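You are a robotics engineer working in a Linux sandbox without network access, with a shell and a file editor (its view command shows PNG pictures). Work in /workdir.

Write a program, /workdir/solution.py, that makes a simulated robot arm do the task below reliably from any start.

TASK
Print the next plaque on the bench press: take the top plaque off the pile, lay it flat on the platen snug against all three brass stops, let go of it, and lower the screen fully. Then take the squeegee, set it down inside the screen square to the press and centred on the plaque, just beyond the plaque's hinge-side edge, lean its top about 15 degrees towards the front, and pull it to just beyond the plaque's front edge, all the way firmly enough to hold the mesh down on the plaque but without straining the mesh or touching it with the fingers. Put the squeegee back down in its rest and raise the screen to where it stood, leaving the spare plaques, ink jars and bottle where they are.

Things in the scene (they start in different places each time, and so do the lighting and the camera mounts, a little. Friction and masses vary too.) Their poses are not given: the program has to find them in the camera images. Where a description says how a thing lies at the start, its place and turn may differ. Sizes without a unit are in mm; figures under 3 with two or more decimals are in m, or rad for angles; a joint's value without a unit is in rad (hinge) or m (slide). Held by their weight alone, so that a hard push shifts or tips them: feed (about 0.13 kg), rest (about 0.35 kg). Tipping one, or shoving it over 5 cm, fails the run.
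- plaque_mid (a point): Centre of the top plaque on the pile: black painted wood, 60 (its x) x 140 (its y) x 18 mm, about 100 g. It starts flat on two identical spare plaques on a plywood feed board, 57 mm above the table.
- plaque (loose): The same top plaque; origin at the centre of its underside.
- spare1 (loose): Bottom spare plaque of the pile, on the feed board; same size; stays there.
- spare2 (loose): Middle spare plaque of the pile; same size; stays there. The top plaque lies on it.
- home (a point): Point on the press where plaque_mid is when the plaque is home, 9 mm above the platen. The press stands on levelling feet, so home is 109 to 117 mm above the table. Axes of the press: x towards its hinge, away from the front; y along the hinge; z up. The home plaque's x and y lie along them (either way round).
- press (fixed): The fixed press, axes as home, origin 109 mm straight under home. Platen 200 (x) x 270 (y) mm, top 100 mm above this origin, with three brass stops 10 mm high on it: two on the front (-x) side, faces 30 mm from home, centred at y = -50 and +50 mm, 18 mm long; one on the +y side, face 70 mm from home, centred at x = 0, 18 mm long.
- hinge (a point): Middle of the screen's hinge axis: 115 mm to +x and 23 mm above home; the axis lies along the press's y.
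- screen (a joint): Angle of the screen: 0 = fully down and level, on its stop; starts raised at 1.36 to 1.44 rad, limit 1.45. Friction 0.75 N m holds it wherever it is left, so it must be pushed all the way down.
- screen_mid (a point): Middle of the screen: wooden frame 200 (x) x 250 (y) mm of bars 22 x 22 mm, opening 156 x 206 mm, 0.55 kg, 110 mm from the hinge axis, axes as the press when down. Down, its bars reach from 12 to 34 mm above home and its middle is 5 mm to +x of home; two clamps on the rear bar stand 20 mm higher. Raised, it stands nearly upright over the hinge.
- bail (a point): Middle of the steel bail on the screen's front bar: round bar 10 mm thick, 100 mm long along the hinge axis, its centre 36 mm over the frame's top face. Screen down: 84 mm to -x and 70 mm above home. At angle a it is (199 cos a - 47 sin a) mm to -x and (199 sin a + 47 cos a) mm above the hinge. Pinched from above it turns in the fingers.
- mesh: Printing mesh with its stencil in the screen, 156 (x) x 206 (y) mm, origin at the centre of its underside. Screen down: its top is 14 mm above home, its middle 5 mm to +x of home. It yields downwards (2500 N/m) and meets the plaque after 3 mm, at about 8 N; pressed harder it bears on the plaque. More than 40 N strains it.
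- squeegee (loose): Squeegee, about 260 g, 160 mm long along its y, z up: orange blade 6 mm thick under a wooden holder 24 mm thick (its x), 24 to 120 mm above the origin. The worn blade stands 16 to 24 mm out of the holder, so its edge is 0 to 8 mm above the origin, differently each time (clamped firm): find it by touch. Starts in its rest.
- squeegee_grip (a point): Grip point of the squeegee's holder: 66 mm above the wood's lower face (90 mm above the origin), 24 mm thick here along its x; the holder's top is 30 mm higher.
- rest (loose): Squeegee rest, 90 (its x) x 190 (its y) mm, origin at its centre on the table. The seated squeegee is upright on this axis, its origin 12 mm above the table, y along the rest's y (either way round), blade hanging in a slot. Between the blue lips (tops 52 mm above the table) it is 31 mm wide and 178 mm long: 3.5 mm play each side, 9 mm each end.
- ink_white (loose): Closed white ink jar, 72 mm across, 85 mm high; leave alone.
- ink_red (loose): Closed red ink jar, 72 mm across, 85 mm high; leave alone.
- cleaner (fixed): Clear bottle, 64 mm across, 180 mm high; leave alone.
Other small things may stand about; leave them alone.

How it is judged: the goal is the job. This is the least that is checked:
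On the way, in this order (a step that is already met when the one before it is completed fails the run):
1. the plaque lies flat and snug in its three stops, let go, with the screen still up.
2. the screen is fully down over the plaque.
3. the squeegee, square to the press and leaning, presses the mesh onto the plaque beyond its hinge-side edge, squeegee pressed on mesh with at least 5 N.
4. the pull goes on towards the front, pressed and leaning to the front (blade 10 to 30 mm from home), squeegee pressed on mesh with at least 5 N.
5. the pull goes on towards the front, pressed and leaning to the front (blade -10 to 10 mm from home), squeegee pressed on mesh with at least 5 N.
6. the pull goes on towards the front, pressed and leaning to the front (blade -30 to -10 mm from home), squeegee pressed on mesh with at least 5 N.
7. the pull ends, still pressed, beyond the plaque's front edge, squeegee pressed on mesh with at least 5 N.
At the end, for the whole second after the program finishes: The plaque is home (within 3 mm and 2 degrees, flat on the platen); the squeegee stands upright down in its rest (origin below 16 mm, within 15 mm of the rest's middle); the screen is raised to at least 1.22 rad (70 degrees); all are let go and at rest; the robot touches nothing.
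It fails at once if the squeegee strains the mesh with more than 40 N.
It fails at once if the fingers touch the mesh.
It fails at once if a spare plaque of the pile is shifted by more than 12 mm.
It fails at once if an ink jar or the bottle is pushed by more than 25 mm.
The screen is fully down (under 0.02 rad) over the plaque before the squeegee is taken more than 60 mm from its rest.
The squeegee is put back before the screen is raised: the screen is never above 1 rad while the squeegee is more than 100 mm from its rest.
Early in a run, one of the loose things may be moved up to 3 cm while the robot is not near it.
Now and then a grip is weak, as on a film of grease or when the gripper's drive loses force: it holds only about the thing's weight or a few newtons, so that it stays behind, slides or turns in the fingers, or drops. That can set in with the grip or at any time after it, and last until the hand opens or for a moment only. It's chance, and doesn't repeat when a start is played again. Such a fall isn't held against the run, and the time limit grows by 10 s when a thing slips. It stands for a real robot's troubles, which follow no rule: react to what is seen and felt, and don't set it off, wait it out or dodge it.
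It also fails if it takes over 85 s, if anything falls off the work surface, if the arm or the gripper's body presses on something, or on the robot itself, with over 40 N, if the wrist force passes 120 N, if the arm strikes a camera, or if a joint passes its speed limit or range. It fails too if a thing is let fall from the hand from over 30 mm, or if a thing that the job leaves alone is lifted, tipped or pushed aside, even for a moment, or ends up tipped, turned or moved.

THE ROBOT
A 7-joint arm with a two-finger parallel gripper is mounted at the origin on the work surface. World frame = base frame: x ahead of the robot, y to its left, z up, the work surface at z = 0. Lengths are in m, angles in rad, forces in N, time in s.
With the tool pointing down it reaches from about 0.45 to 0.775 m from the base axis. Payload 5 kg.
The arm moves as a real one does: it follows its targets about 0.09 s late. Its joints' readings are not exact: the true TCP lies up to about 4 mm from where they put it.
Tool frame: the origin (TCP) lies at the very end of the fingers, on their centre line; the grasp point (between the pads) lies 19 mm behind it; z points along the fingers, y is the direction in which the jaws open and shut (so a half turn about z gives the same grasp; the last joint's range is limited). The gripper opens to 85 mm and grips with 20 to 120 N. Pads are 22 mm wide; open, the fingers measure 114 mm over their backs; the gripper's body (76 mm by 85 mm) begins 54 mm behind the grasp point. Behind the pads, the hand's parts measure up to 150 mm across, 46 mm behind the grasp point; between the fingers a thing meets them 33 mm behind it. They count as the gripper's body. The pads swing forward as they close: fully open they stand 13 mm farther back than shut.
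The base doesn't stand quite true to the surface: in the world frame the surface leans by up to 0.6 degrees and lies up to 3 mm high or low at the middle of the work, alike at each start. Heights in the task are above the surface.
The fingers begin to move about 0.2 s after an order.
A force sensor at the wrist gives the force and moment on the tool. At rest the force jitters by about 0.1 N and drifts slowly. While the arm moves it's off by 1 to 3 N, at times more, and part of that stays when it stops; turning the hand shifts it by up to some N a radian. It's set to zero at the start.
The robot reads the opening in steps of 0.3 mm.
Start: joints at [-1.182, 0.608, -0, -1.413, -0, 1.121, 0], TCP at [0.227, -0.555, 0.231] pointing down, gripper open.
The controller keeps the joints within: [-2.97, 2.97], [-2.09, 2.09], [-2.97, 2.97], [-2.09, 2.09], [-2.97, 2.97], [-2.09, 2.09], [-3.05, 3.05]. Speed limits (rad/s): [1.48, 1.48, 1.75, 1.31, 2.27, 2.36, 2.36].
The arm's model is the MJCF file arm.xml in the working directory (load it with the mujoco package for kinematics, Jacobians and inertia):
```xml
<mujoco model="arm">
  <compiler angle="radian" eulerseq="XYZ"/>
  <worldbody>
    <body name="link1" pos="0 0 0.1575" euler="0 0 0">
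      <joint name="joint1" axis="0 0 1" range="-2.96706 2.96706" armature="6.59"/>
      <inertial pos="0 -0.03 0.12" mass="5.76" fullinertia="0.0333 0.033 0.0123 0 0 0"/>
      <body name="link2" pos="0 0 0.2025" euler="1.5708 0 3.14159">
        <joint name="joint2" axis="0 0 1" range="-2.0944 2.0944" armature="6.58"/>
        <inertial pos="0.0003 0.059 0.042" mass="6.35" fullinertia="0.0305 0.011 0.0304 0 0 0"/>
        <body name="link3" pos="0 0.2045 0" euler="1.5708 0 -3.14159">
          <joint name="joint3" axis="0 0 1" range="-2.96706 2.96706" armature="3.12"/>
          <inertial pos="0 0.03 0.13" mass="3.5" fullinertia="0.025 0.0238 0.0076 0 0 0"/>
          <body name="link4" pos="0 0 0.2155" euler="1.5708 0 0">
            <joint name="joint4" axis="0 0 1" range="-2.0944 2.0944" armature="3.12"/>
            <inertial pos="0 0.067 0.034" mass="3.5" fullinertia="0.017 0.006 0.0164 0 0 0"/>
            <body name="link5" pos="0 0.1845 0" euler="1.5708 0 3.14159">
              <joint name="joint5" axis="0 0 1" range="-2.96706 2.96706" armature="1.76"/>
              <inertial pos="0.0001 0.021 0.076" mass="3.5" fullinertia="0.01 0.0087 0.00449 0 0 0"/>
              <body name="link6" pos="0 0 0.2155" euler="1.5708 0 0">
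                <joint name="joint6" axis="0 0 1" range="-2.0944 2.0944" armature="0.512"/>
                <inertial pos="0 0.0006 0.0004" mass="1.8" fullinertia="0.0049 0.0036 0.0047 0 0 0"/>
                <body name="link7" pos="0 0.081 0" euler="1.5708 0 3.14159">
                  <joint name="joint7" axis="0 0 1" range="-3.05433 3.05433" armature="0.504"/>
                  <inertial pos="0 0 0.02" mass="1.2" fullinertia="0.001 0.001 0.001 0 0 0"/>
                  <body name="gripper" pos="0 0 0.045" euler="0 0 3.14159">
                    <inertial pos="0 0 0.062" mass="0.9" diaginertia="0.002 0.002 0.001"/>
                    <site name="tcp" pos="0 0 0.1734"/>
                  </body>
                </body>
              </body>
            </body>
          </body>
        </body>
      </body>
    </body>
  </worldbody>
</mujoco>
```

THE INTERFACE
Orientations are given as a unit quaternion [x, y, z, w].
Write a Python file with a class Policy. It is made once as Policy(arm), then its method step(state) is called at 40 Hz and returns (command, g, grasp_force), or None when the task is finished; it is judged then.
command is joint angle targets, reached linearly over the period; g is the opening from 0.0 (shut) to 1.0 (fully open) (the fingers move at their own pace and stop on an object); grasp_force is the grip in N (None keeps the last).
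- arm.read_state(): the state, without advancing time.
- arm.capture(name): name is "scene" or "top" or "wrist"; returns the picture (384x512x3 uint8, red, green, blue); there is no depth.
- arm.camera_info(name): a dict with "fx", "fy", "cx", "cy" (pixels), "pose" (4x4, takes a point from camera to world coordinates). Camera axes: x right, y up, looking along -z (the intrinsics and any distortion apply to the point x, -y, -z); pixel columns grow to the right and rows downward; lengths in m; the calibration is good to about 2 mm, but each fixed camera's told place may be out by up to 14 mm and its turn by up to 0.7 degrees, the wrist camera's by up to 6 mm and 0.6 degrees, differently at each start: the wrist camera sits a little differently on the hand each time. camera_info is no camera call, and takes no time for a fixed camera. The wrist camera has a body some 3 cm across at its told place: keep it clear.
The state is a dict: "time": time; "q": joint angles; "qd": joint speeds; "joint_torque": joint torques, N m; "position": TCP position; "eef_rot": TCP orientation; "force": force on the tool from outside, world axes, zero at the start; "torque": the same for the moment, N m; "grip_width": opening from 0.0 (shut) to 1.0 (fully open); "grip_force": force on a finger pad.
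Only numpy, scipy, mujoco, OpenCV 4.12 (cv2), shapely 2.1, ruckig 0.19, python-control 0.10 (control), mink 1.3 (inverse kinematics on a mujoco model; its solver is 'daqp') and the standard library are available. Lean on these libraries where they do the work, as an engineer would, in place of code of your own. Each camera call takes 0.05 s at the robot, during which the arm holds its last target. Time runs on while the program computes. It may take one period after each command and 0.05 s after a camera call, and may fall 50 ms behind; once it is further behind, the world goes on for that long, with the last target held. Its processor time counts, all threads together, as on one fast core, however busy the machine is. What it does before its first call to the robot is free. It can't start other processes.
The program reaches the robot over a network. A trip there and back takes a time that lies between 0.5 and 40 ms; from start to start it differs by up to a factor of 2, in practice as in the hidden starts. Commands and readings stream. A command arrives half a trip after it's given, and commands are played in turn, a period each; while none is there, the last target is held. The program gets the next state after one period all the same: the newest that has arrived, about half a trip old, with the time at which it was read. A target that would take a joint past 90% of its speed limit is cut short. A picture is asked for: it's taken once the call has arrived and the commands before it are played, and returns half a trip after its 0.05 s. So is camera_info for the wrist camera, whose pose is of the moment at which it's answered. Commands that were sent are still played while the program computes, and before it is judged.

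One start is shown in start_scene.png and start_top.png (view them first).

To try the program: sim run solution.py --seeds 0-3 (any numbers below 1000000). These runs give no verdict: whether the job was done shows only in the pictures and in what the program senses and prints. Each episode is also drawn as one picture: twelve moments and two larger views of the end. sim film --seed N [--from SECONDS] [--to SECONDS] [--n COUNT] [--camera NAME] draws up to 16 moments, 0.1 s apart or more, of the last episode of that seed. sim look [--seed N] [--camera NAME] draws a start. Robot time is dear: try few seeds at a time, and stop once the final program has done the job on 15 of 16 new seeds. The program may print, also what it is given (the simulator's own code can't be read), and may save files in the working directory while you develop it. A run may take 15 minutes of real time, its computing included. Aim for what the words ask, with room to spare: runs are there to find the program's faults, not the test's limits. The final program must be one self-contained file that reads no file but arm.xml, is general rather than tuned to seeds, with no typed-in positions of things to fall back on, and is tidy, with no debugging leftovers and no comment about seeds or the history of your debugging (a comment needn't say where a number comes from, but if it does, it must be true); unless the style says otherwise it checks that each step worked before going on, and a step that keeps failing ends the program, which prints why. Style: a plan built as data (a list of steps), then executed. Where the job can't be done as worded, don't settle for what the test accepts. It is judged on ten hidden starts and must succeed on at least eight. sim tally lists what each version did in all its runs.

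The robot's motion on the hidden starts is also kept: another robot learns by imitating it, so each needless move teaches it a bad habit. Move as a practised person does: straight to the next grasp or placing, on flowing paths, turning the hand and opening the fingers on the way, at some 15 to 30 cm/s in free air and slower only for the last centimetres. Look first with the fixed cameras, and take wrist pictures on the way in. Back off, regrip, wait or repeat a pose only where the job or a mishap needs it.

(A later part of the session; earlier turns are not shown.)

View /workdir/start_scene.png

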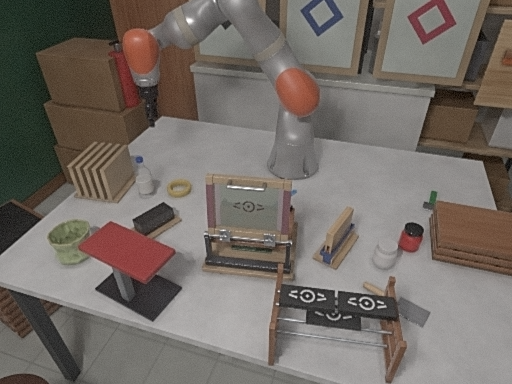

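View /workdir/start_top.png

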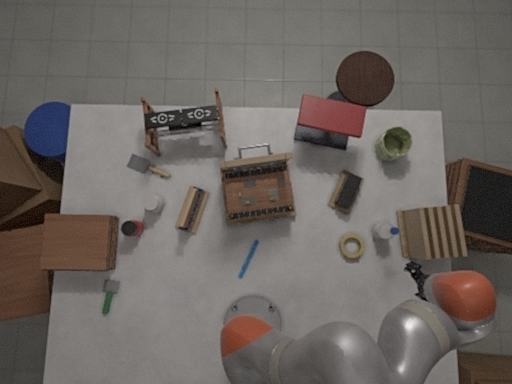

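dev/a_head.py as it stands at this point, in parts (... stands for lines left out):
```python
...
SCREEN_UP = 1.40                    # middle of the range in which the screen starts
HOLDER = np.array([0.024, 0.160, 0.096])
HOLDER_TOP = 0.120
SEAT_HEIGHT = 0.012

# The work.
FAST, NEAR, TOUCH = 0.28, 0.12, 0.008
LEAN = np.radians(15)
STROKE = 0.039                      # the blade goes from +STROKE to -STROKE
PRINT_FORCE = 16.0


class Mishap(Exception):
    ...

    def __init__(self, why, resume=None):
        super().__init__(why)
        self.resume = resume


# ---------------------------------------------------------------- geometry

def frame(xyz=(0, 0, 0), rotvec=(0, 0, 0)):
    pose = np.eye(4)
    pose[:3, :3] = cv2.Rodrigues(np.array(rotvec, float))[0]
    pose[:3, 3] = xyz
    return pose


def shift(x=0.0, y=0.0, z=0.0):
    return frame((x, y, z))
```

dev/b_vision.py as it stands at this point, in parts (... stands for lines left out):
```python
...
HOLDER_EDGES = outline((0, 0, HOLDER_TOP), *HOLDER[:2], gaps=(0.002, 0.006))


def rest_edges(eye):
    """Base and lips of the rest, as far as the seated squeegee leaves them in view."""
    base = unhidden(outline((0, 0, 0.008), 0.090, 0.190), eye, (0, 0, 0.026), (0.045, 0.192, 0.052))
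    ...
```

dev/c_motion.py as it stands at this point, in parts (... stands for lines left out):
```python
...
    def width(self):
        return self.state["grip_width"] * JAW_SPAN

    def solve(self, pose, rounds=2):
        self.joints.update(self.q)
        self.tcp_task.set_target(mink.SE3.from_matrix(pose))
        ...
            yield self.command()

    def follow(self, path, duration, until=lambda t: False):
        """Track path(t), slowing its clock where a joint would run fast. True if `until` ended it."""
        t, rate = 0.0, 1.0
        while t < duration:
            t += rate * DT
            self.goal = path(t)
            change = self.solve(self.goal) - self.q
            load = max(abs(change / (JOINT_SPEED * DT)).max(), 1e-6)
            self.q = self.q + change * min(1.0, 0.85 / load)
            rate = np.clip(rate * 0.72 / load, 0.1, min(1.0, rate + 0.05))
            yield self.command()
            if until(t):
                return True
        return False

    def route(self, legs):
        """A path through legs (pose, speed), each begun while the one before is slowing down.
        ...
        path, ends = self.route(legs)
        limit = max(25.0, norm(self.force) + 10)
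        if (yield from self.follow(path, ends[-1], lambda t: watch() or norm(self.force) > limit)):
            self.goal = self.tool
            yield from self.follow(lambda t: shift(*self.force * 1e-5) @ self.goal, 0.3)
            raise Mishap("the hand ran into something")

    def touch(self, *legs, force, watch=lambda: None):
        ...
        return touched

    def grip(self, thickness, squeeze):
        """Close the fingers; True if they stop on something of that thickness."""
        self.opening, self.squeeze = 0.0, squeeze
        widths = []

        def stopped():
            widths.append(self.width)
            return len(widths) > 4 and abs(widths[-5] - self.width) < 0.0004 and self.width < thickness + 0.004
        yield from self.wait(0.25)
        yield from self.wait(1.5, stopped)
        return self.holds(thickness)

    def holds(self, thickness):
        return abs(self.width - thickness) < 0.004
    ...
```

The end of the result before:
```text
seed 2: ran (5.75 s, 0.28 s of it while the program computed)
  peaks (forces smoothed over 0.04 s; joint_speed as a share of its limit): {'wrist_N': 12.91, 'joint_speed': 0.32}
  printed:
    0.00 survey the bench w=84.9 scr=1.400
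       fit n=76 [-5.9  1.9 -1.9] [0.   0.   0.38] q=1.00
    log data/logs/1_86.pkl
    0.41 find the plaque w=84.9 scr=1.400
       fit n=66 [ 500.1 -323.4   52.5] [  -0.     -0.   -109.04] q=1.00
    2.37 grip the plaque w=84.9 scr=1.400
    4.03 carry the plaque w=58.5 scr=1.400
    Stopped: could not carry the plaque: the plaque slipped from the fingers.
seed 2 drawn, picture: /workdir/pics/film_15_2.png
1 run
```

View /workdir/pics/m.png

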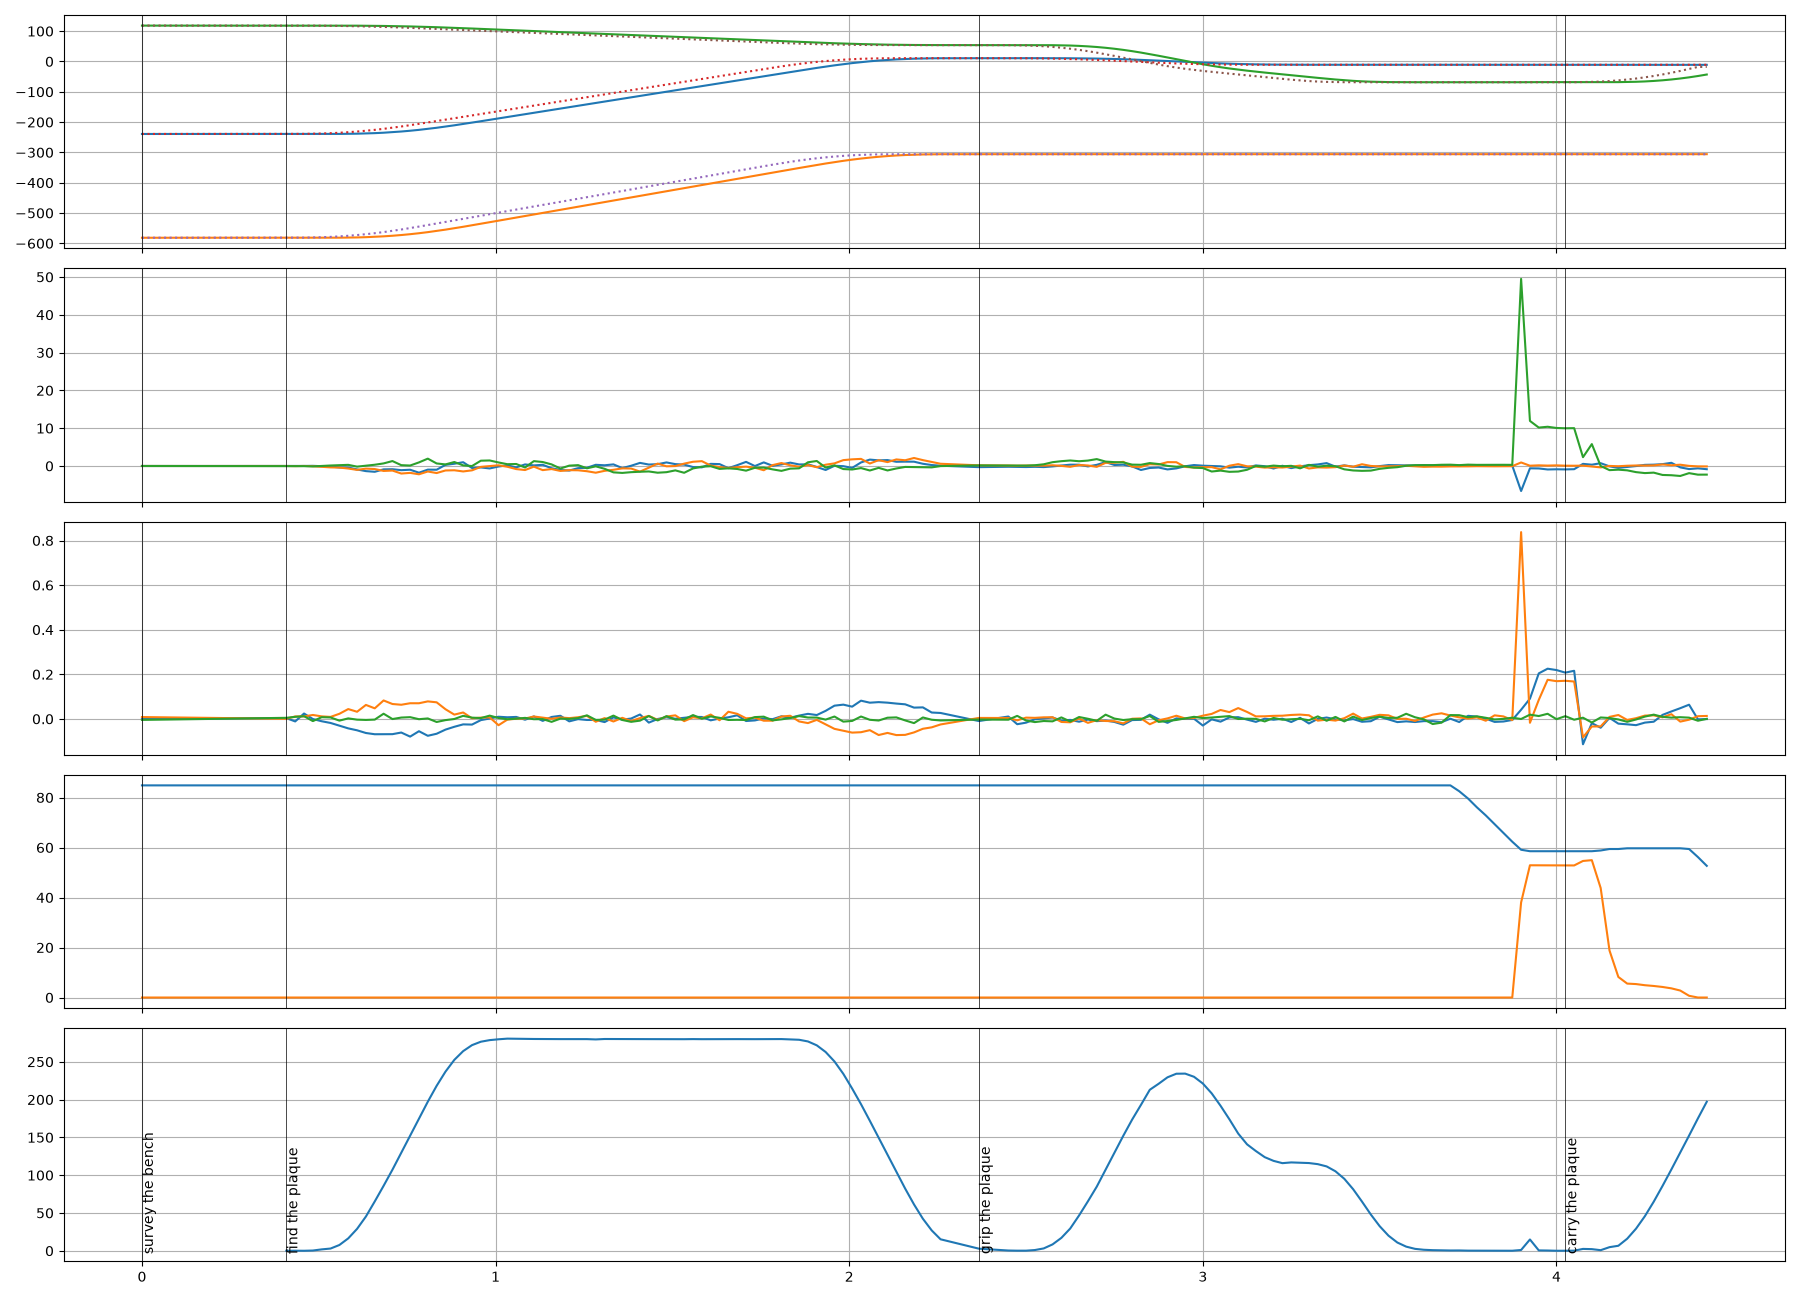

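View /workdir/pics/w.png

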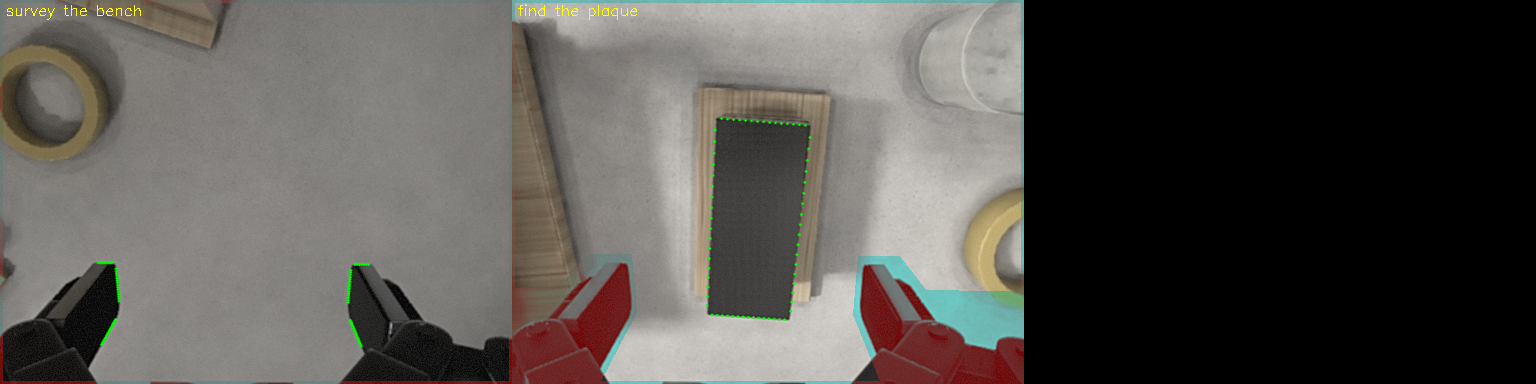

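```bash
cd /workdir; python - <<'E'
import sys; sys.path.insert(0,'dev')
from ed import sub
sub('dev/a_head.py',("LEAN = np.radians(15)\n",""),("""        self.resume = resume

""","""        self.resume = resume


class Slack(Mishap):
    \"\"\"The grip has lost its force, but the thing is still between the fingers.\"\"\"


def confirm(condition, why, resume=None):
    if not condition:
        raise Mishap(why, resume)

"""))
sub('dev/b_vision.py',("""def rest_edges(eye):""","""def holder_edges(eye):
    \"\"\"The edges of the squeegee's holder that face the eye.\"\"\"
    low = HOLDER_TOP - HOLDER[2]
    posts = [line((x, y, low), (x, y, HOLDER_TOP)) for x, y in HOLDER[:2] * (np.array(list(np.ndindex(2, 2))) - 0.5)]
    return unhidden(join([HOLDER_EDGES, *posts]), eye, (0, 0, low + HOLDER[2] / 2), HOLDER - 0.0002)


def rest_edges(eye):"""))
sub('dev/c_motion.py',("""        t, rate = 0.0, 1.0
        while t < duration:
""","""        t, rate, mishap = 0.0, 1.0, None
        while t < duration and rate > 0:
"""),("""            rate = np.clip(rate * 0.72 / load, 0.1, min(1.0, rate + 0.05))
            yield self.command()
            if until(t):
                return True
        return False
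""","""            rate = rate - 0.2 if mishap else np.clip(rate * 0.72 / load, 0.1, min(1.0, rate + 0.05))
            yield self.command()
            try:
                if not mishap and until(t):
                    return True
            except Mishap as raised:
                mishap = raised
        if mishap:
            raise mishap
        return False
"""),('''where a joint would run fast. True if `until` ended it."""''','''where a joint would run fast. True if `until` ended it.
        If `until` raises a Mishap, the arm brakes along the path before that is passed on."""'''),
("""            self.goal = self.tool
            yield from self.follow(lambda t: shift(*self.force * 1e-5) @ self.goal, 0.3)
""","""            back = shift(*0.005 * self.force / norm(self.force)) @ self.tool
            yield from self.follow(lambda t: back, 0.1)
"""),
("""    def solve(self""","""    @property
    def slack(self):
        return self.state["grip_force"] < 0.4 * self.squeeze

    def solve(self"""),
("""        yield from self.wait(0.25)
        yield from self.wait(1.5, stopped)
        return self.holds(thickness)
""","""        yield from self.wait(0.25)
        yield from self.wait(1.5, stopped)
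        return self.holds(thickness) and not self.slack
"""),("True if they stop on something of","True if they take firm hold of something of"),
("len(widths) > 4 and abs(widths[-5]","len(widths) > 3 and abs(widths[-4]"))
s=open('dev/d_job.py').read()
a=s.index("def confirm("); b=s.index("    def survey(")
s=s[:a]+'''class Job:
    """What is known about the bench, and the actions that the plan is made of."""

    def __init__(self, robot):
        self.robot = robot
        self.press = self.plaque = self.pile = self.rest = self.squeegee = None     # poses
        self.press_found = self.plaque_lost = self.printed = False
        self.screen, self.screen_stood = SCREEN_UP, None                            # angles
        self.plaque_way = self.bail_way = self.squeegee_way = None      # no turn or a half turn on the press
        self.hold = self.chosen_hold = None     # the tool in the frame of the thing it holds
        self.lean = None
        self.blade = 0.0                        # height of the blade's edge in the squeegee's frame
        self.unloaded = None                    # upward force reading with the blade off the mesh

    def holding(self, thickness, what, resume, near=None):
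        """A watch on the grip. While the tool is still over the pose `near`, a slack grip counts too."""
        def watch():
            confirm(self.robot.width > thickness - 0.004, f"the {what} slipped from the fingers", resume)
            if self.robot.slack and near is not None and norm((self.robot.goal - near)[:2, 3]) < 0.03:
                raise Slack(f"the grip on the {what} went slack", resume)
        return watch

    def carry(self, legs, thickness, what, resume):
        """Lift a thing and carry it through legs. If the grip goes slack as it rises, it is lowered
        to where it came from instead; the result is then False."""
        robot, start = self.robot, self.robot.goal
        try:
            yield from robot.move(*legs, watch=self.holding(thickness, what, resume, near=start))
            return True
        except Slack:
            yield from robot.touch((shift(z=0.6 * (robot.goal - start)[2, 3] + 0.001) @ start, NEAR), (start, 0.05),
                                   force=10.0, watch=self.holding(thickness, what, resume))
            return False

    def check_hold(self, picture, edges):
        """See how a thing sits between the pads. If it has slid or turned, amend the hold and return False."""
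        tool = self.robot.tool
        pads = tool @ shift(z=-0.012)
        trials = [pads @ frame((x, 0, z), (0, angle, 0)) @ inv(pads) @ tool @ inv(self.hold)
                  for angle in np.arange(-6, 7) * 0.1 for x in (-0.01, 0, 0.01) for z in np.arange(-3, 4) * 0.007]
        spread = (0.001, 0.005, 0.005, 0.08, 0.01, 0.01)
        thing, share = picture.fit(edges, tool @ inv(self.hold), spread)
        if share < 0.8:
            other = picture.fit(edges, picture.search(edges, trials), spread)
            thing, share = other if other[1] > share + 0.1 else (thing, share)
        change = self.hold @ inv(tool) @ thing
        moved = share > 0.5 and (norm(change[1:3, 3]) > 0.004 or abs(rotvec_of(change)[0]) > 0.04)
        if moved:
            self.hold = inv(frame(change[:3, 3] * (0, 1, 1), rotvec_of(change) * (1, 0, 0))) @ self.hold
        return not moved

'''+s[b:]
a=s.index("    # -- plaque"); b=s.index("    # -- screen")
s=s[:a]+'''    # -- plaque

    def seek_fallen_plaque(self):
        """Look about from where the plaque was lost: it may lie on the pile, the platen or the table."""
        robot = self.robot
        yield from robot.move((shift(z=0.23 - robot.goal[2, 3]) @ robot.goal, FAST))
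        yield from robot.wait(1.0, lambda: robot.width > 0.08)
        picture = yield from robot.look()
        spread = (0.01, 0.01, 0.01, 0.1, 0.1, 0.1)
        plaque, share = picture.locate(PLAQUE_EDGES, self.pile, 0.04, 0.5, spread)
        if share < 0.7 or plaque[2, 3] < self.pile[2, 3] - PLAQUE[2] / 2:
            picture.ignore(self.pile @ shift(z=-PLAQUE[2]), PLAQUE + (0.012, 0.012, 0))
            finds = []
            for z in (PLAQUE[2] / 2, 0.03, self.press[2, 3] + 0.003):
                trials = [frame((*robot.goal[:2, 3], z), (0, 0, yaw)) for yaw in np.arange(0, np.pi, 0.1)]
                finds.append(picture.fit(PLAQUE_EDGES, picture.search(PLAQUE_EDGES, trials, 0.13, 0.006), spread))
            plaque, share = max(finds, key=lambda find: find[1])
        confirm(share > 0.6, "the fallen plaque is not seen lying flat")
        self.plaque, self.plaque_lost = outward(levelled(plaque), 1), False
        if plaque[2, 3] > 0.09 and self.plaque[:3, 1] @ (self.press @ self.plaque_way)[:3, 1] < 0:
            self.plaque = self.plaque @ turn(z=np.pi)

    def find_plaque(self):
        robot = self.robot
        robot.opening = JAW_SPAN
        if self.plaque_lost:
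            yield from self.seek_fallen_plaque()
        yield from robot.move(*self.past_screen(robot.goal, self.plaque @ shift(y=0.012, z=0.11) @ DOWN))
        picture = yield from robot.look()
        untouched = self.hold is None
        reach, tilt = (0.057, 0) if untouched else (0.009, 0.1)
        plaque, share = picture.locate(PLAQUE_EDGES, self.plaque, reach, 0.25, (0.01, 0.01, 0.003, tilt, tilt, 0.1))
        if share > 0.4:
            self.plaque = levelled(plaque)
        if untouched:
            self.pile = self.plaque
        confirm(share > 0.65, "the plaque's outline is not clear")

    def grip_plaque(self):
        robot, grip = self.robot, self.plaque @ PLAQUE_GRIP
        self.hold, robot.opening = PLAQUE_GRIP, 0.08
        yield from robot.move((shift(z=0.03) @ grip, FAST), (grip, NEAR))
        if not (yield from robot.grip(PLAQUE[0], 45.0)):
            missed = not robot.holds(PLAQUE[0])
            yield from robot.release(0.08)
            raise Mishap("the fingers have no firm hold", "find the plaque" if missed else None)

    def carry_plaque(self):
        robot = self.robot
        view = self.press @ shift(-0.02, 0, 0.062) @ self.plaque_way @ shift(y=0.06) @ self.hold
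        lifted = shift(z=(view - robot.goal)[2, 3]) @ robot.goal
        legs = [(lifted, FAST), *self.past_screen(lifted, view)]
        if self.press_found and norm((self.plaque - self.press)[:3, 3]) < 0.04:
            legs = [(shift(z=0.02) @ robot.goal, NEAR)]
        self.plaque_lost = True     # until it is seen again
        if not (yield from self.carry(legs, PLAQUE[0], "plaque", "find the plaque")):
            yield from robot.release(JAW_SPAN)
            self.plaque_lost = False
            raise Mishap("the grip went slack", "find the plaque")

    def find_press(self):
        robot = self.robot
        picture = yield from robot.look()
        self.holding(PLAQUE[0], "plaque", "find the plaque")()
        self.check_hold(picture, PLAQUE_EDGES)
        if self.press_found:
            return
        picture.ignore(robot.tool @ inv(self.hold), PLAQUE + 0.004)
        press, share = picture.locate(PLATEN_EDGES, self.press, 0.042, 0.1, (0.01, 0.01, 0.005, 0.005, 0.005, 0.1))
        confirm(share > 0.6, "the platen's markings are not clear")
        self.rest = shift(*(press - self.press)[:2, 3]) @ self.rest     # the top camera's error
        self.press, self.press_found = levelled(press), True

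    def seat_plaque(self):
        """Touch the platen beside the stops, then slide to the front stops and on to the side stop."""
        robot, (x, y, z) = self.robot, self.press[:3, :3].T
        beside = self.press @ shift(0.005, -0.005) @ self.plaque_way @ self.hold
        watch = self.holding(PLAQUE[0], "plaque", "find the plaque")
        yield from robot.touch((shift(z=0.022) @ beside, FAST), (shift(z=0.004) @ beside, NEAR),
                               (shift(z=-0.006) @ beside, TOUCH), force=3.0, watch=watch)
        eased = shift(*0.0007 * z) @ robot.goal
        yield from robot.touch((eased, NEAR), (shift(*-0.009 * x) @ eased, 0.012), force=4.0, watch=watch)
        eased = shift(*0.0001 * x) @ robot.goal
        yield from robot.touch((eased, NEAR), (shift(*0.011 * y) @ eased, 0.010), force=4.0, watch=watch)
        yield from robot.release(0.074)

    def check_plaque(self):
        """Rise from the plaque and see that it lies in the stops."""
        robot = self.robot
        yield from robot.move((shift(z=0.02) @ robot.goal, NEAR),
                              (self.press @ shift(-0.005, 0, 0.09) @ self.plaque_way @ shift(y=0.02) @ DOWN, FAST))
        picture = yield from robot.look()
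        press, press_share = picture.fit(PLATEN_EDGES, self.press, (0.005, 0.005, 0.005, 0.01, 0.01, 0.02))
        spread = (0.005, 0.005, 0.002, 0.01, 0.01, 0.05)
        plaque, share = picture.fit(PLAQUE_EDGES, press, spread)
        if share < 0.8:
            plaque, share = max((plaque, share), picture.locate(PLAQUE_EDGES, press, 0.03, 0.15, spread),
                                key=lambda find: find[1])
        confirm(min(share, press_share) > 0.6, "the plaque is not seen on the platen", "find the plaque")
        self.press, self.plaque, self.plaque_lost = levelled(press), levelled(plaque) @ self.plaque_way, False
        error = inv(press) @ plaque
        confirm(norm(error[:2, 3]) < 0.002 and error[2, 3] < 0.003 and abs(yaw_of(error)) < 0.02,
                "it is not snug in its stops", "grip the plaque")

'''+s[b:]
a=s.index("    def see_screen("); b=s.index("    def swing(")
s=s[:a]+'''    def over_bail(self):
        return self.at_bail(self.screen, 0.055, self.bail_lean(self.screen, 0.055))

    def see_screen(self, doubt):
        """Measure the screen's angle, which is within `doubt` of what it is thought to be."""
        picture = yield from self.robot.look()
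        edges = screen_edges(picture.eye_in(self.screen_frame(self.screen)))
        angles = np.clip(self.screen + np.arange(-doubt, doubt, 0.01), 0, 1.45)
        guess = picture.search(edges, [self.screen_frame(angle) for angle in np.unique(angles)])
        pose, share = picture.fit(screen_edges(picture.eye_in(guess)), guess, (0.001, 0, 0.001, 0, 0.05, 0.005))
        confirm(share > 0.4, "the screen's bail is not clear")
        x, _, z = apply(inv(self.screen_frame(0)) @ pose, BAIL)
        self.screen = np.arctan2(z, -x) - np.arctan2(BAIL[2], -BAIL[0])

    def find_bail(self):
        robot = self.robot
        self.bail_way, robot.opening = self.plaque_way, BAIL_OPENING
        legs = [(self.press @ shift(-0.005, 0, 0.27) @ self.bail_way @ DOWN, FAST), (self.over_bail(), FAST)]
        yield from robot.move(*legs[int(robot.goal[2, 3] > self.press[2, 3] + 0.2):])
        yield from self.see_screen(0.1)
        self.screen_stood = min(self.screen, 1.435)

    def grip_bail(self):
        robot, lean = self.robot, self.bail_lean(self.screen)
        robot.opening = BAIL_OPENING
        yield from robot.move((self.at_bail(self.screen, 0.045, lean), FAST), (self.at_bail(self.screen, 0, lean), NEAR))
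        if not (yield from robot.grip(BAIL_THICKNESS, 30.0)):
            yield from self.leave_bail()
            raise Mishap("the fingers have no firm hold")

    def leave_bail(self):
        """Let go, rise from the bail and see where the screen stands."""
        yield from self.robot.release(BAIL_OPENING)
        yield from self.robot.move((self.over_bail(), 0.2))
        yield from self.see_screen(0.45)

'''+s[b:]
s=s.replace("-0.006, 0.006)\n            return shift(*give","-0.012, 0.012)\n            return shift(*give").replace('''confirm(robot.holds(BAIL_THICKNESS), "the bail slipped from the fingers")''','''confirm(robot.holds(BAIL_THICKNESS) and not robot.slack, "the bail slipped", resume)''').replace("def swing(self, target, onto_stop)","def swing(self, target, resume, onto_stop=False)")
a=s.index("        return (yield from robot.follow(path, duration + onto"); b=s.index("    # -- squeegee")
s=s[:a]+'''        try:
            return (yield from robot.follow(path, duration + onto_stop * 0.010 / TOUCH, stopped))
        except Mishap:
            yield from self.leave_bail()
            raise

    def lower_screen(self):
        felt = yield from self.swing(0.02, "grip the bail", onto_stop=True)
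        if not (felt and self.screen < 0.02):
            yield from self.leave_bail()
            raise Mishap("the screen's stop was not felt", "grip the bail")
        yield from self.robot.release(0.06)
        self.screen = 0.0
        self.bail_way = turn(z=np.pi * ((inv(self.press) @ self.rest)[1, 3] > 0))

    def raise_screen(self):
        yield from self.swing(self.screen_stood, "grip the bail again")
        yield from self.leave_bail()
        confirm(abs(self.screen - self.screen_stood) < 0.06, "it is not back where it stood", "grip the bail again")

'''+s[b:]
a=s.index("    def grip_squeegee("); b=s.index("def execute(")
s=s[:a]+'''    def grip_squeegee(self):
        robot = self.robot
        self.choose_hold()
        self.chosen_hold, self.blade, robot.opening = self.hold, 0.0, 0.05
        grip = self.squeegee @ self.hold
        yield from robot.move((shift(z=0.045) @ grip, FAST), (grip, NEAR))
        if not (yield from robot.grip(HOLDER[0], SQUEEGEE_SQUEEZE)):
            missed = not robot.holds(HOLDER[0])
            yield from robot.release(0.05)
            raise Mishap("the fingers have no firm hold", "find the squeegee" if missed else None)

    def squeegee_sits_right(self):
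        picture = yield from self.robot.look()
        return self.check_hold(picture, holder_edges(picture.eye_in(self.robot.tool @ inv(self.hold))))

    def carry_squeegee(self):
        robot = self.robot
        above = self.on_mesh(STROKE, depth=-0.028)
        legs = [(self.aloft(robot.goal), FAST), (self.aloft(above), FAST), (above, FAST)]
        if not (yield from self.carry(legs, HOLDER[0], "squeegee", "find the squeegee")):
            yield from robot.release(0.06)
            raise Mishap("the grip went slack", "find the squeegee")

    def regrip_on_mesh(self):
        """Renew the chosen hold while the squeegee stands on its blade, kept upright by the eased fingers."""
        robot = self.robot
        yield from self.squeegee_sits_right()
        standing = inv(self.press) @ robot.goal @ inv(self.hold)
        self.hold = self.chosen_hold
        grip = shift(*self.press[:3, 1] * standing[1, 3]) @ self.on_mesh(standing[0, 3], depth=0.001)
        for play in (0.007, 0.012, 0.018):
            yield from robot.release(HOLDER[0] + play)
            yield from robot.move((grip, NEAR))
            if (yield from robot.grip(HOLDER[0], SQUEEGEE_SQUEEZE)):
                return
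        raise Mishap("the squeegee cannot be gripped again", "find the squeegee")

    def set_blade(self):
        """Find the worn blade's edge by touching the mesh with it."""
        robot = self.robot
        sits_right = yield from self.squeegee_sits_right()
        self.blade, self.unloaded = 0.0, robot.force[2]
        touched = yield from robot.touch(
            (self.on_mesh(STROKE, depth=-0.003 if sits_right else -0.008), NEAR),
            (self.on_mesh(STROKE, depth=0.015), 0.012),
            force=MESH_TOUCH, watch=self.holding(HOLDER[0], "squeegee", "find the squeegee"))
        self.blade = (self.on_mesh(STROKE, depth=MESH_TOUCH / MESH_STIFFNESS) - robot.goal)[2, 3]
        if not (touched and sits_right) or robot.slack:
            self.blade = np.clip(self.blade, 0, 0.008)
            yield from self.start_over("the squeegee slipped in the fingers")

    def start_over(self, why):
        yield from self.regrip_on_mesh()
        yield from self.robot.move((shift(z=0.012) @ self.robot.goal, NEAR), (self.on_mesh(STROKE, depth=-0.012), NEAR))
        raise Mishap(why, "set the blade down")

    def pull(self):
        """Lean the squeegee about its edge while pressing harder, then pull at an even force."""
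        robot = self.robot
        leaning, lean_time, _ = profile(0, 3 * self.lean, NEAR)
        pulling, pull_time, _ = profile(2 * STROKE, 0, 0.06)
        begin, x, depth = lean_time + 0.1, STROKE, MESH_TOUCH / MESH_STIFFNESS

        def path(t):
            nonlocal x, depth
            force = robot.force[2] - self.unloaded
            depth += DT * (1e-4 * (PRINT_FORCE - force) + 5e-4 * max(0, 9 - force))
            x = STROKE * (1 - 2 * pulling(t - begin))
            return self.on_mesh(x, self.lean * leaning(t), depth)

        def watch(t):
            confirm(robot.holds(HOLDER[0]) and not robot.slack and depth < 0.009, "the squeegee slipped in the fingers")
            confirm(t < begin or robot.force[2] - self.unloaded > 8, "the mesh was not held down")

        try:
            yield from robot.follow(path, begin + pull_time + 0.1, watch)
        except Mishap as mishap:
            yield from robot.move((self.on_mesh(x, depth=0.001), NEAR))
            yield from self.start_over(str(mishap))
        self.printed = True

    def carry_squeegee_back(self):
        robot = self.robot
        yield from robot.move((self.on_mesh(-STROKE), NEAR))
        above = shift(z=0.065) @ self.seat()
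        legs = [(self.aloft(robot.goal), FAST), (self.aloft(above), FAST), (above, FAST)]
        if not (yield from self.carry(legs, HOLDER[0], "squeegee", "check the squeegee")):
            yield from self.regrip_on_mesh()
            raise Mishap("the grip went slack")

    def seat(self):
        """The tool when the squeegee stands in the middle of its rest."""
        return shift(*(self.rest - self.squeegee)[:2, 3]) @ self.squeegee @ self.hold

    def seat_squeegee(self):
        robot = self.robot
        sits_right = yield from self.squeegee_sits_right()
        seat = self.seat()
        yield from robot.touch(
            (shift(z=0.05) @ seat, NEAR), (shift(z=0.003) @ seat, 0.08 if sits_right else 0.02),
            (shift(z=-0.006) @ seat, TOUCH), force=4.0, watch=self.holding(HOLDER[0], "squeegee", "check the squeegee"))
        if robot.goal[2, 3] > seat[2, 3] + 0.007:
            yield from robot.move((shift(z=0.06) @ seat, NEAR))
            raise Mishap("it caught on its rest")
        yield from robot.release(0.06)

    def check_squeegee(self):
        yield from self.find_squeegee(reach=0.009)
        offset = (inv(self.rest) @ self.squeegee)[:3, 3]
        confirm(norm(offset[:2]) < 0.012 and offset[2] < SEAT_HEIGHT + 0.006, "it is not down in its rest")


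Step = namedtuple("Step", "name action")

PLAN = [
    Step("survey the bench", Job.survey),
    Step("find the plaque", Job.find_plaque),
    Step("grip the plaque", Job.grip_plaque),
    Step("carry the plaque", Job.carry_plaque),
    Step("find the press", Job.find_press),
    Step("seat the plaque", Job.seat_plaque),
    Step("check the plaque", Job.check_plaque),
    Step("find the bail", Job.find_bail),
    Step("grip the bail", Job.grip_bail),
    Step("lower the screen", Job.lower_screen),
    Step("find the squeegee", Job.find_squeegee),
    Step("grip the squeegee", Job.grip_squeegee),
    Step("carry the squeegee", Job.carry_squeegee),
    Step("set the blade down", Job.set_blade),
    Step("pull the squeegee", Job.pull),
    Step("carry the squeegee back", Job.carry_squeegee_back),
    Step("seat the squeegee", Job.seat_squeegee),
    Step("check the squeegee", Job.check_squeegee),
    Step("grip the bail again", Job.grip_bail),
    Step("raise the screen", Job.raise_screen),
]
TRIES = 3


'''+s[b:]
s=s.replace("def find_squeegee(self):","def find_squeegee(self, reach=0.051):").replace("see_squeegee(0.051)","see_squeegee(reach)").replace(" = self.printed = False"," = False").replace("        self.printed = True\n","")
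open('dev/d_job.py','w').write(s)
sub('dev/a_head.py',("PRINT_FORCE = 16.0\n","MESH_TOUCH, PRINT_FORCE = 4.0, 16.0\nSQUEEGEE_SQUEEZE = 110.0\nBAIL_OPENING = 0.030                # leaves room for a finger between bail and frame\n"),("SEAT_HEIGHT = 0.012\n","SEAT_HEIGHT = 0.012\nMESH_STIFFNESS = 2500.0\n"))
E
echo "TRIES=2" >> dev/log_tail.py
sh dev/build.sh; sim run dev/logged.py --seeds 2;  python dev/show.py 2
```

View /workdir/pics/m.png

View /workdir/pics/w.png

```text
seed 2: stopped at 39.09 s: the force at the wrist passed 120 N (39.09 s, 0.46 s of it while the program computed)
  peaks (forces smoothed over 0.04 s; joint_speed as a share of its limit): {'wrist_N': 135.15, 'joint_speed': 0.73}
  printed:
    0.00 survey the bench w=84.9 scr=1.400
       fit n=76 [-5.9  1.9 -1.9] [0.   0.   0.38] q=1.00
    log data/logs/2_c8.pkl
    0.38 find the plaque w=84.9 scr=1.400
       fit n=66 [ 500.1 -323.4   52.5] [  -0.     -0.   -109.05] q=1.00
    2.34 grip the plaque w=84.9 scr=1.400
    3.87 carry the plaque w=58.8 scr=1.400
    5.97 find the press w=58.5 scr=1.400
       fit n=66 [533.9 -80.2 174. ] [-1.0000e-02 -3.7000e-01  1.7001e+02] q=0.97
       fit n=326 [542.7 -19.2 113.4] [ 0.    0.74 -9.98] q=0.78
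    6.12 seat the plaque w=58.5 scr=1.400
       touch True t=7.93 in press [  5.   -5.  -10.6] F=[-0.3  0.1  1.3]
       touch True t=8.48 in press [ 1.  -5.  -9.9] F=[ 5.8 -1.6 -2.2]
       touch True t=9.16 in press [ 1.  -0.4 -9.9] F=[-1.  -6.1 -0.4]
    9.46 check the plaque w=67.9 scr=1.400
       fit n=326 [543.2 -18.9 109.4] [ 0.12  0.67 -9.86] q=0.89
       fit n=66 [543.1 -19.2 109.5] [ 0.25  0.58 -9.8 ] q=0.91
    10.48 find the bail w=74.0 scr=1.400
       fit n=140 [640.8 -35.8 129.7] [ 7.3  82.91 -7.87] q=0.85
    12.23 grip the bail w=30.1 scr=1.374
    13.46 lower the screen w=8.8 scr=1.374
    15.83 find the squeegee w=18.4 scr=0.000
       fit n=104 [513.7 305.5  -4. ] [  -0.     -0.   -103.27] q=1.00
       fit n=78 [515.4 304.6   9.2] [  -0.     -0.   -104.09] q=0.77
    18.02 grip the squeegee w=60.0 scr=0.000
    19.84 carry the squeegee w=22.2 scr=0.000
    22.57 set the blade down w=22.2 scr=0.000
       fit n=78 [581.5 -25.3 149. ] [ 3.0000e-02 -7.2000e-01  1.7059e+02] q=1.00
       touch True t=23.49 in press [ 39.    0.  103.9] F=[-0.3  0.2  0.6]
    23.49 pull the squeegee w=22.2 scr=0.000 hold [ 0. -0. 90.] [0. 0. 0.] lean 15.0 blade -1.5
    26.32 carry the squeegee back w=22.2 scr=0.000
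    29.82 seat the squeegee w=22.2 scr=0.000
       fit n=78 [515.7 305.   75.7] [   0.44   -0.77 -103.5 ] q=0.90
       touch True t=31.34 in press [-84.6 314.5  -9.9] F=[-1.9  0.1  8. ]
    31.64 check the squeegee w=31.9 scr=0.000
       fit n=126 [513.5 305.4  -3.8] [  -0.     -0.   -103.27] q=0.99
       fit n=78 [513.7 305.8   9.5] [  -0.    -0.  -103.7] q=0.91
    32.85 grip the bail again w=60.0 scr=0.000
    35.45 raise the screen w=8.8 scr=0.000
       fit n=140 [626.2 -33.3 120.7] [ 6.83 76.93 -8.04] q=0.91
    Trying again to raise the screen: it is not back where it stood.
    38.30 grip the bail again w=30.1 scr=1.189
seed 2 drawn, picture: /workdir/pics/film_16_2.png
1 run
```

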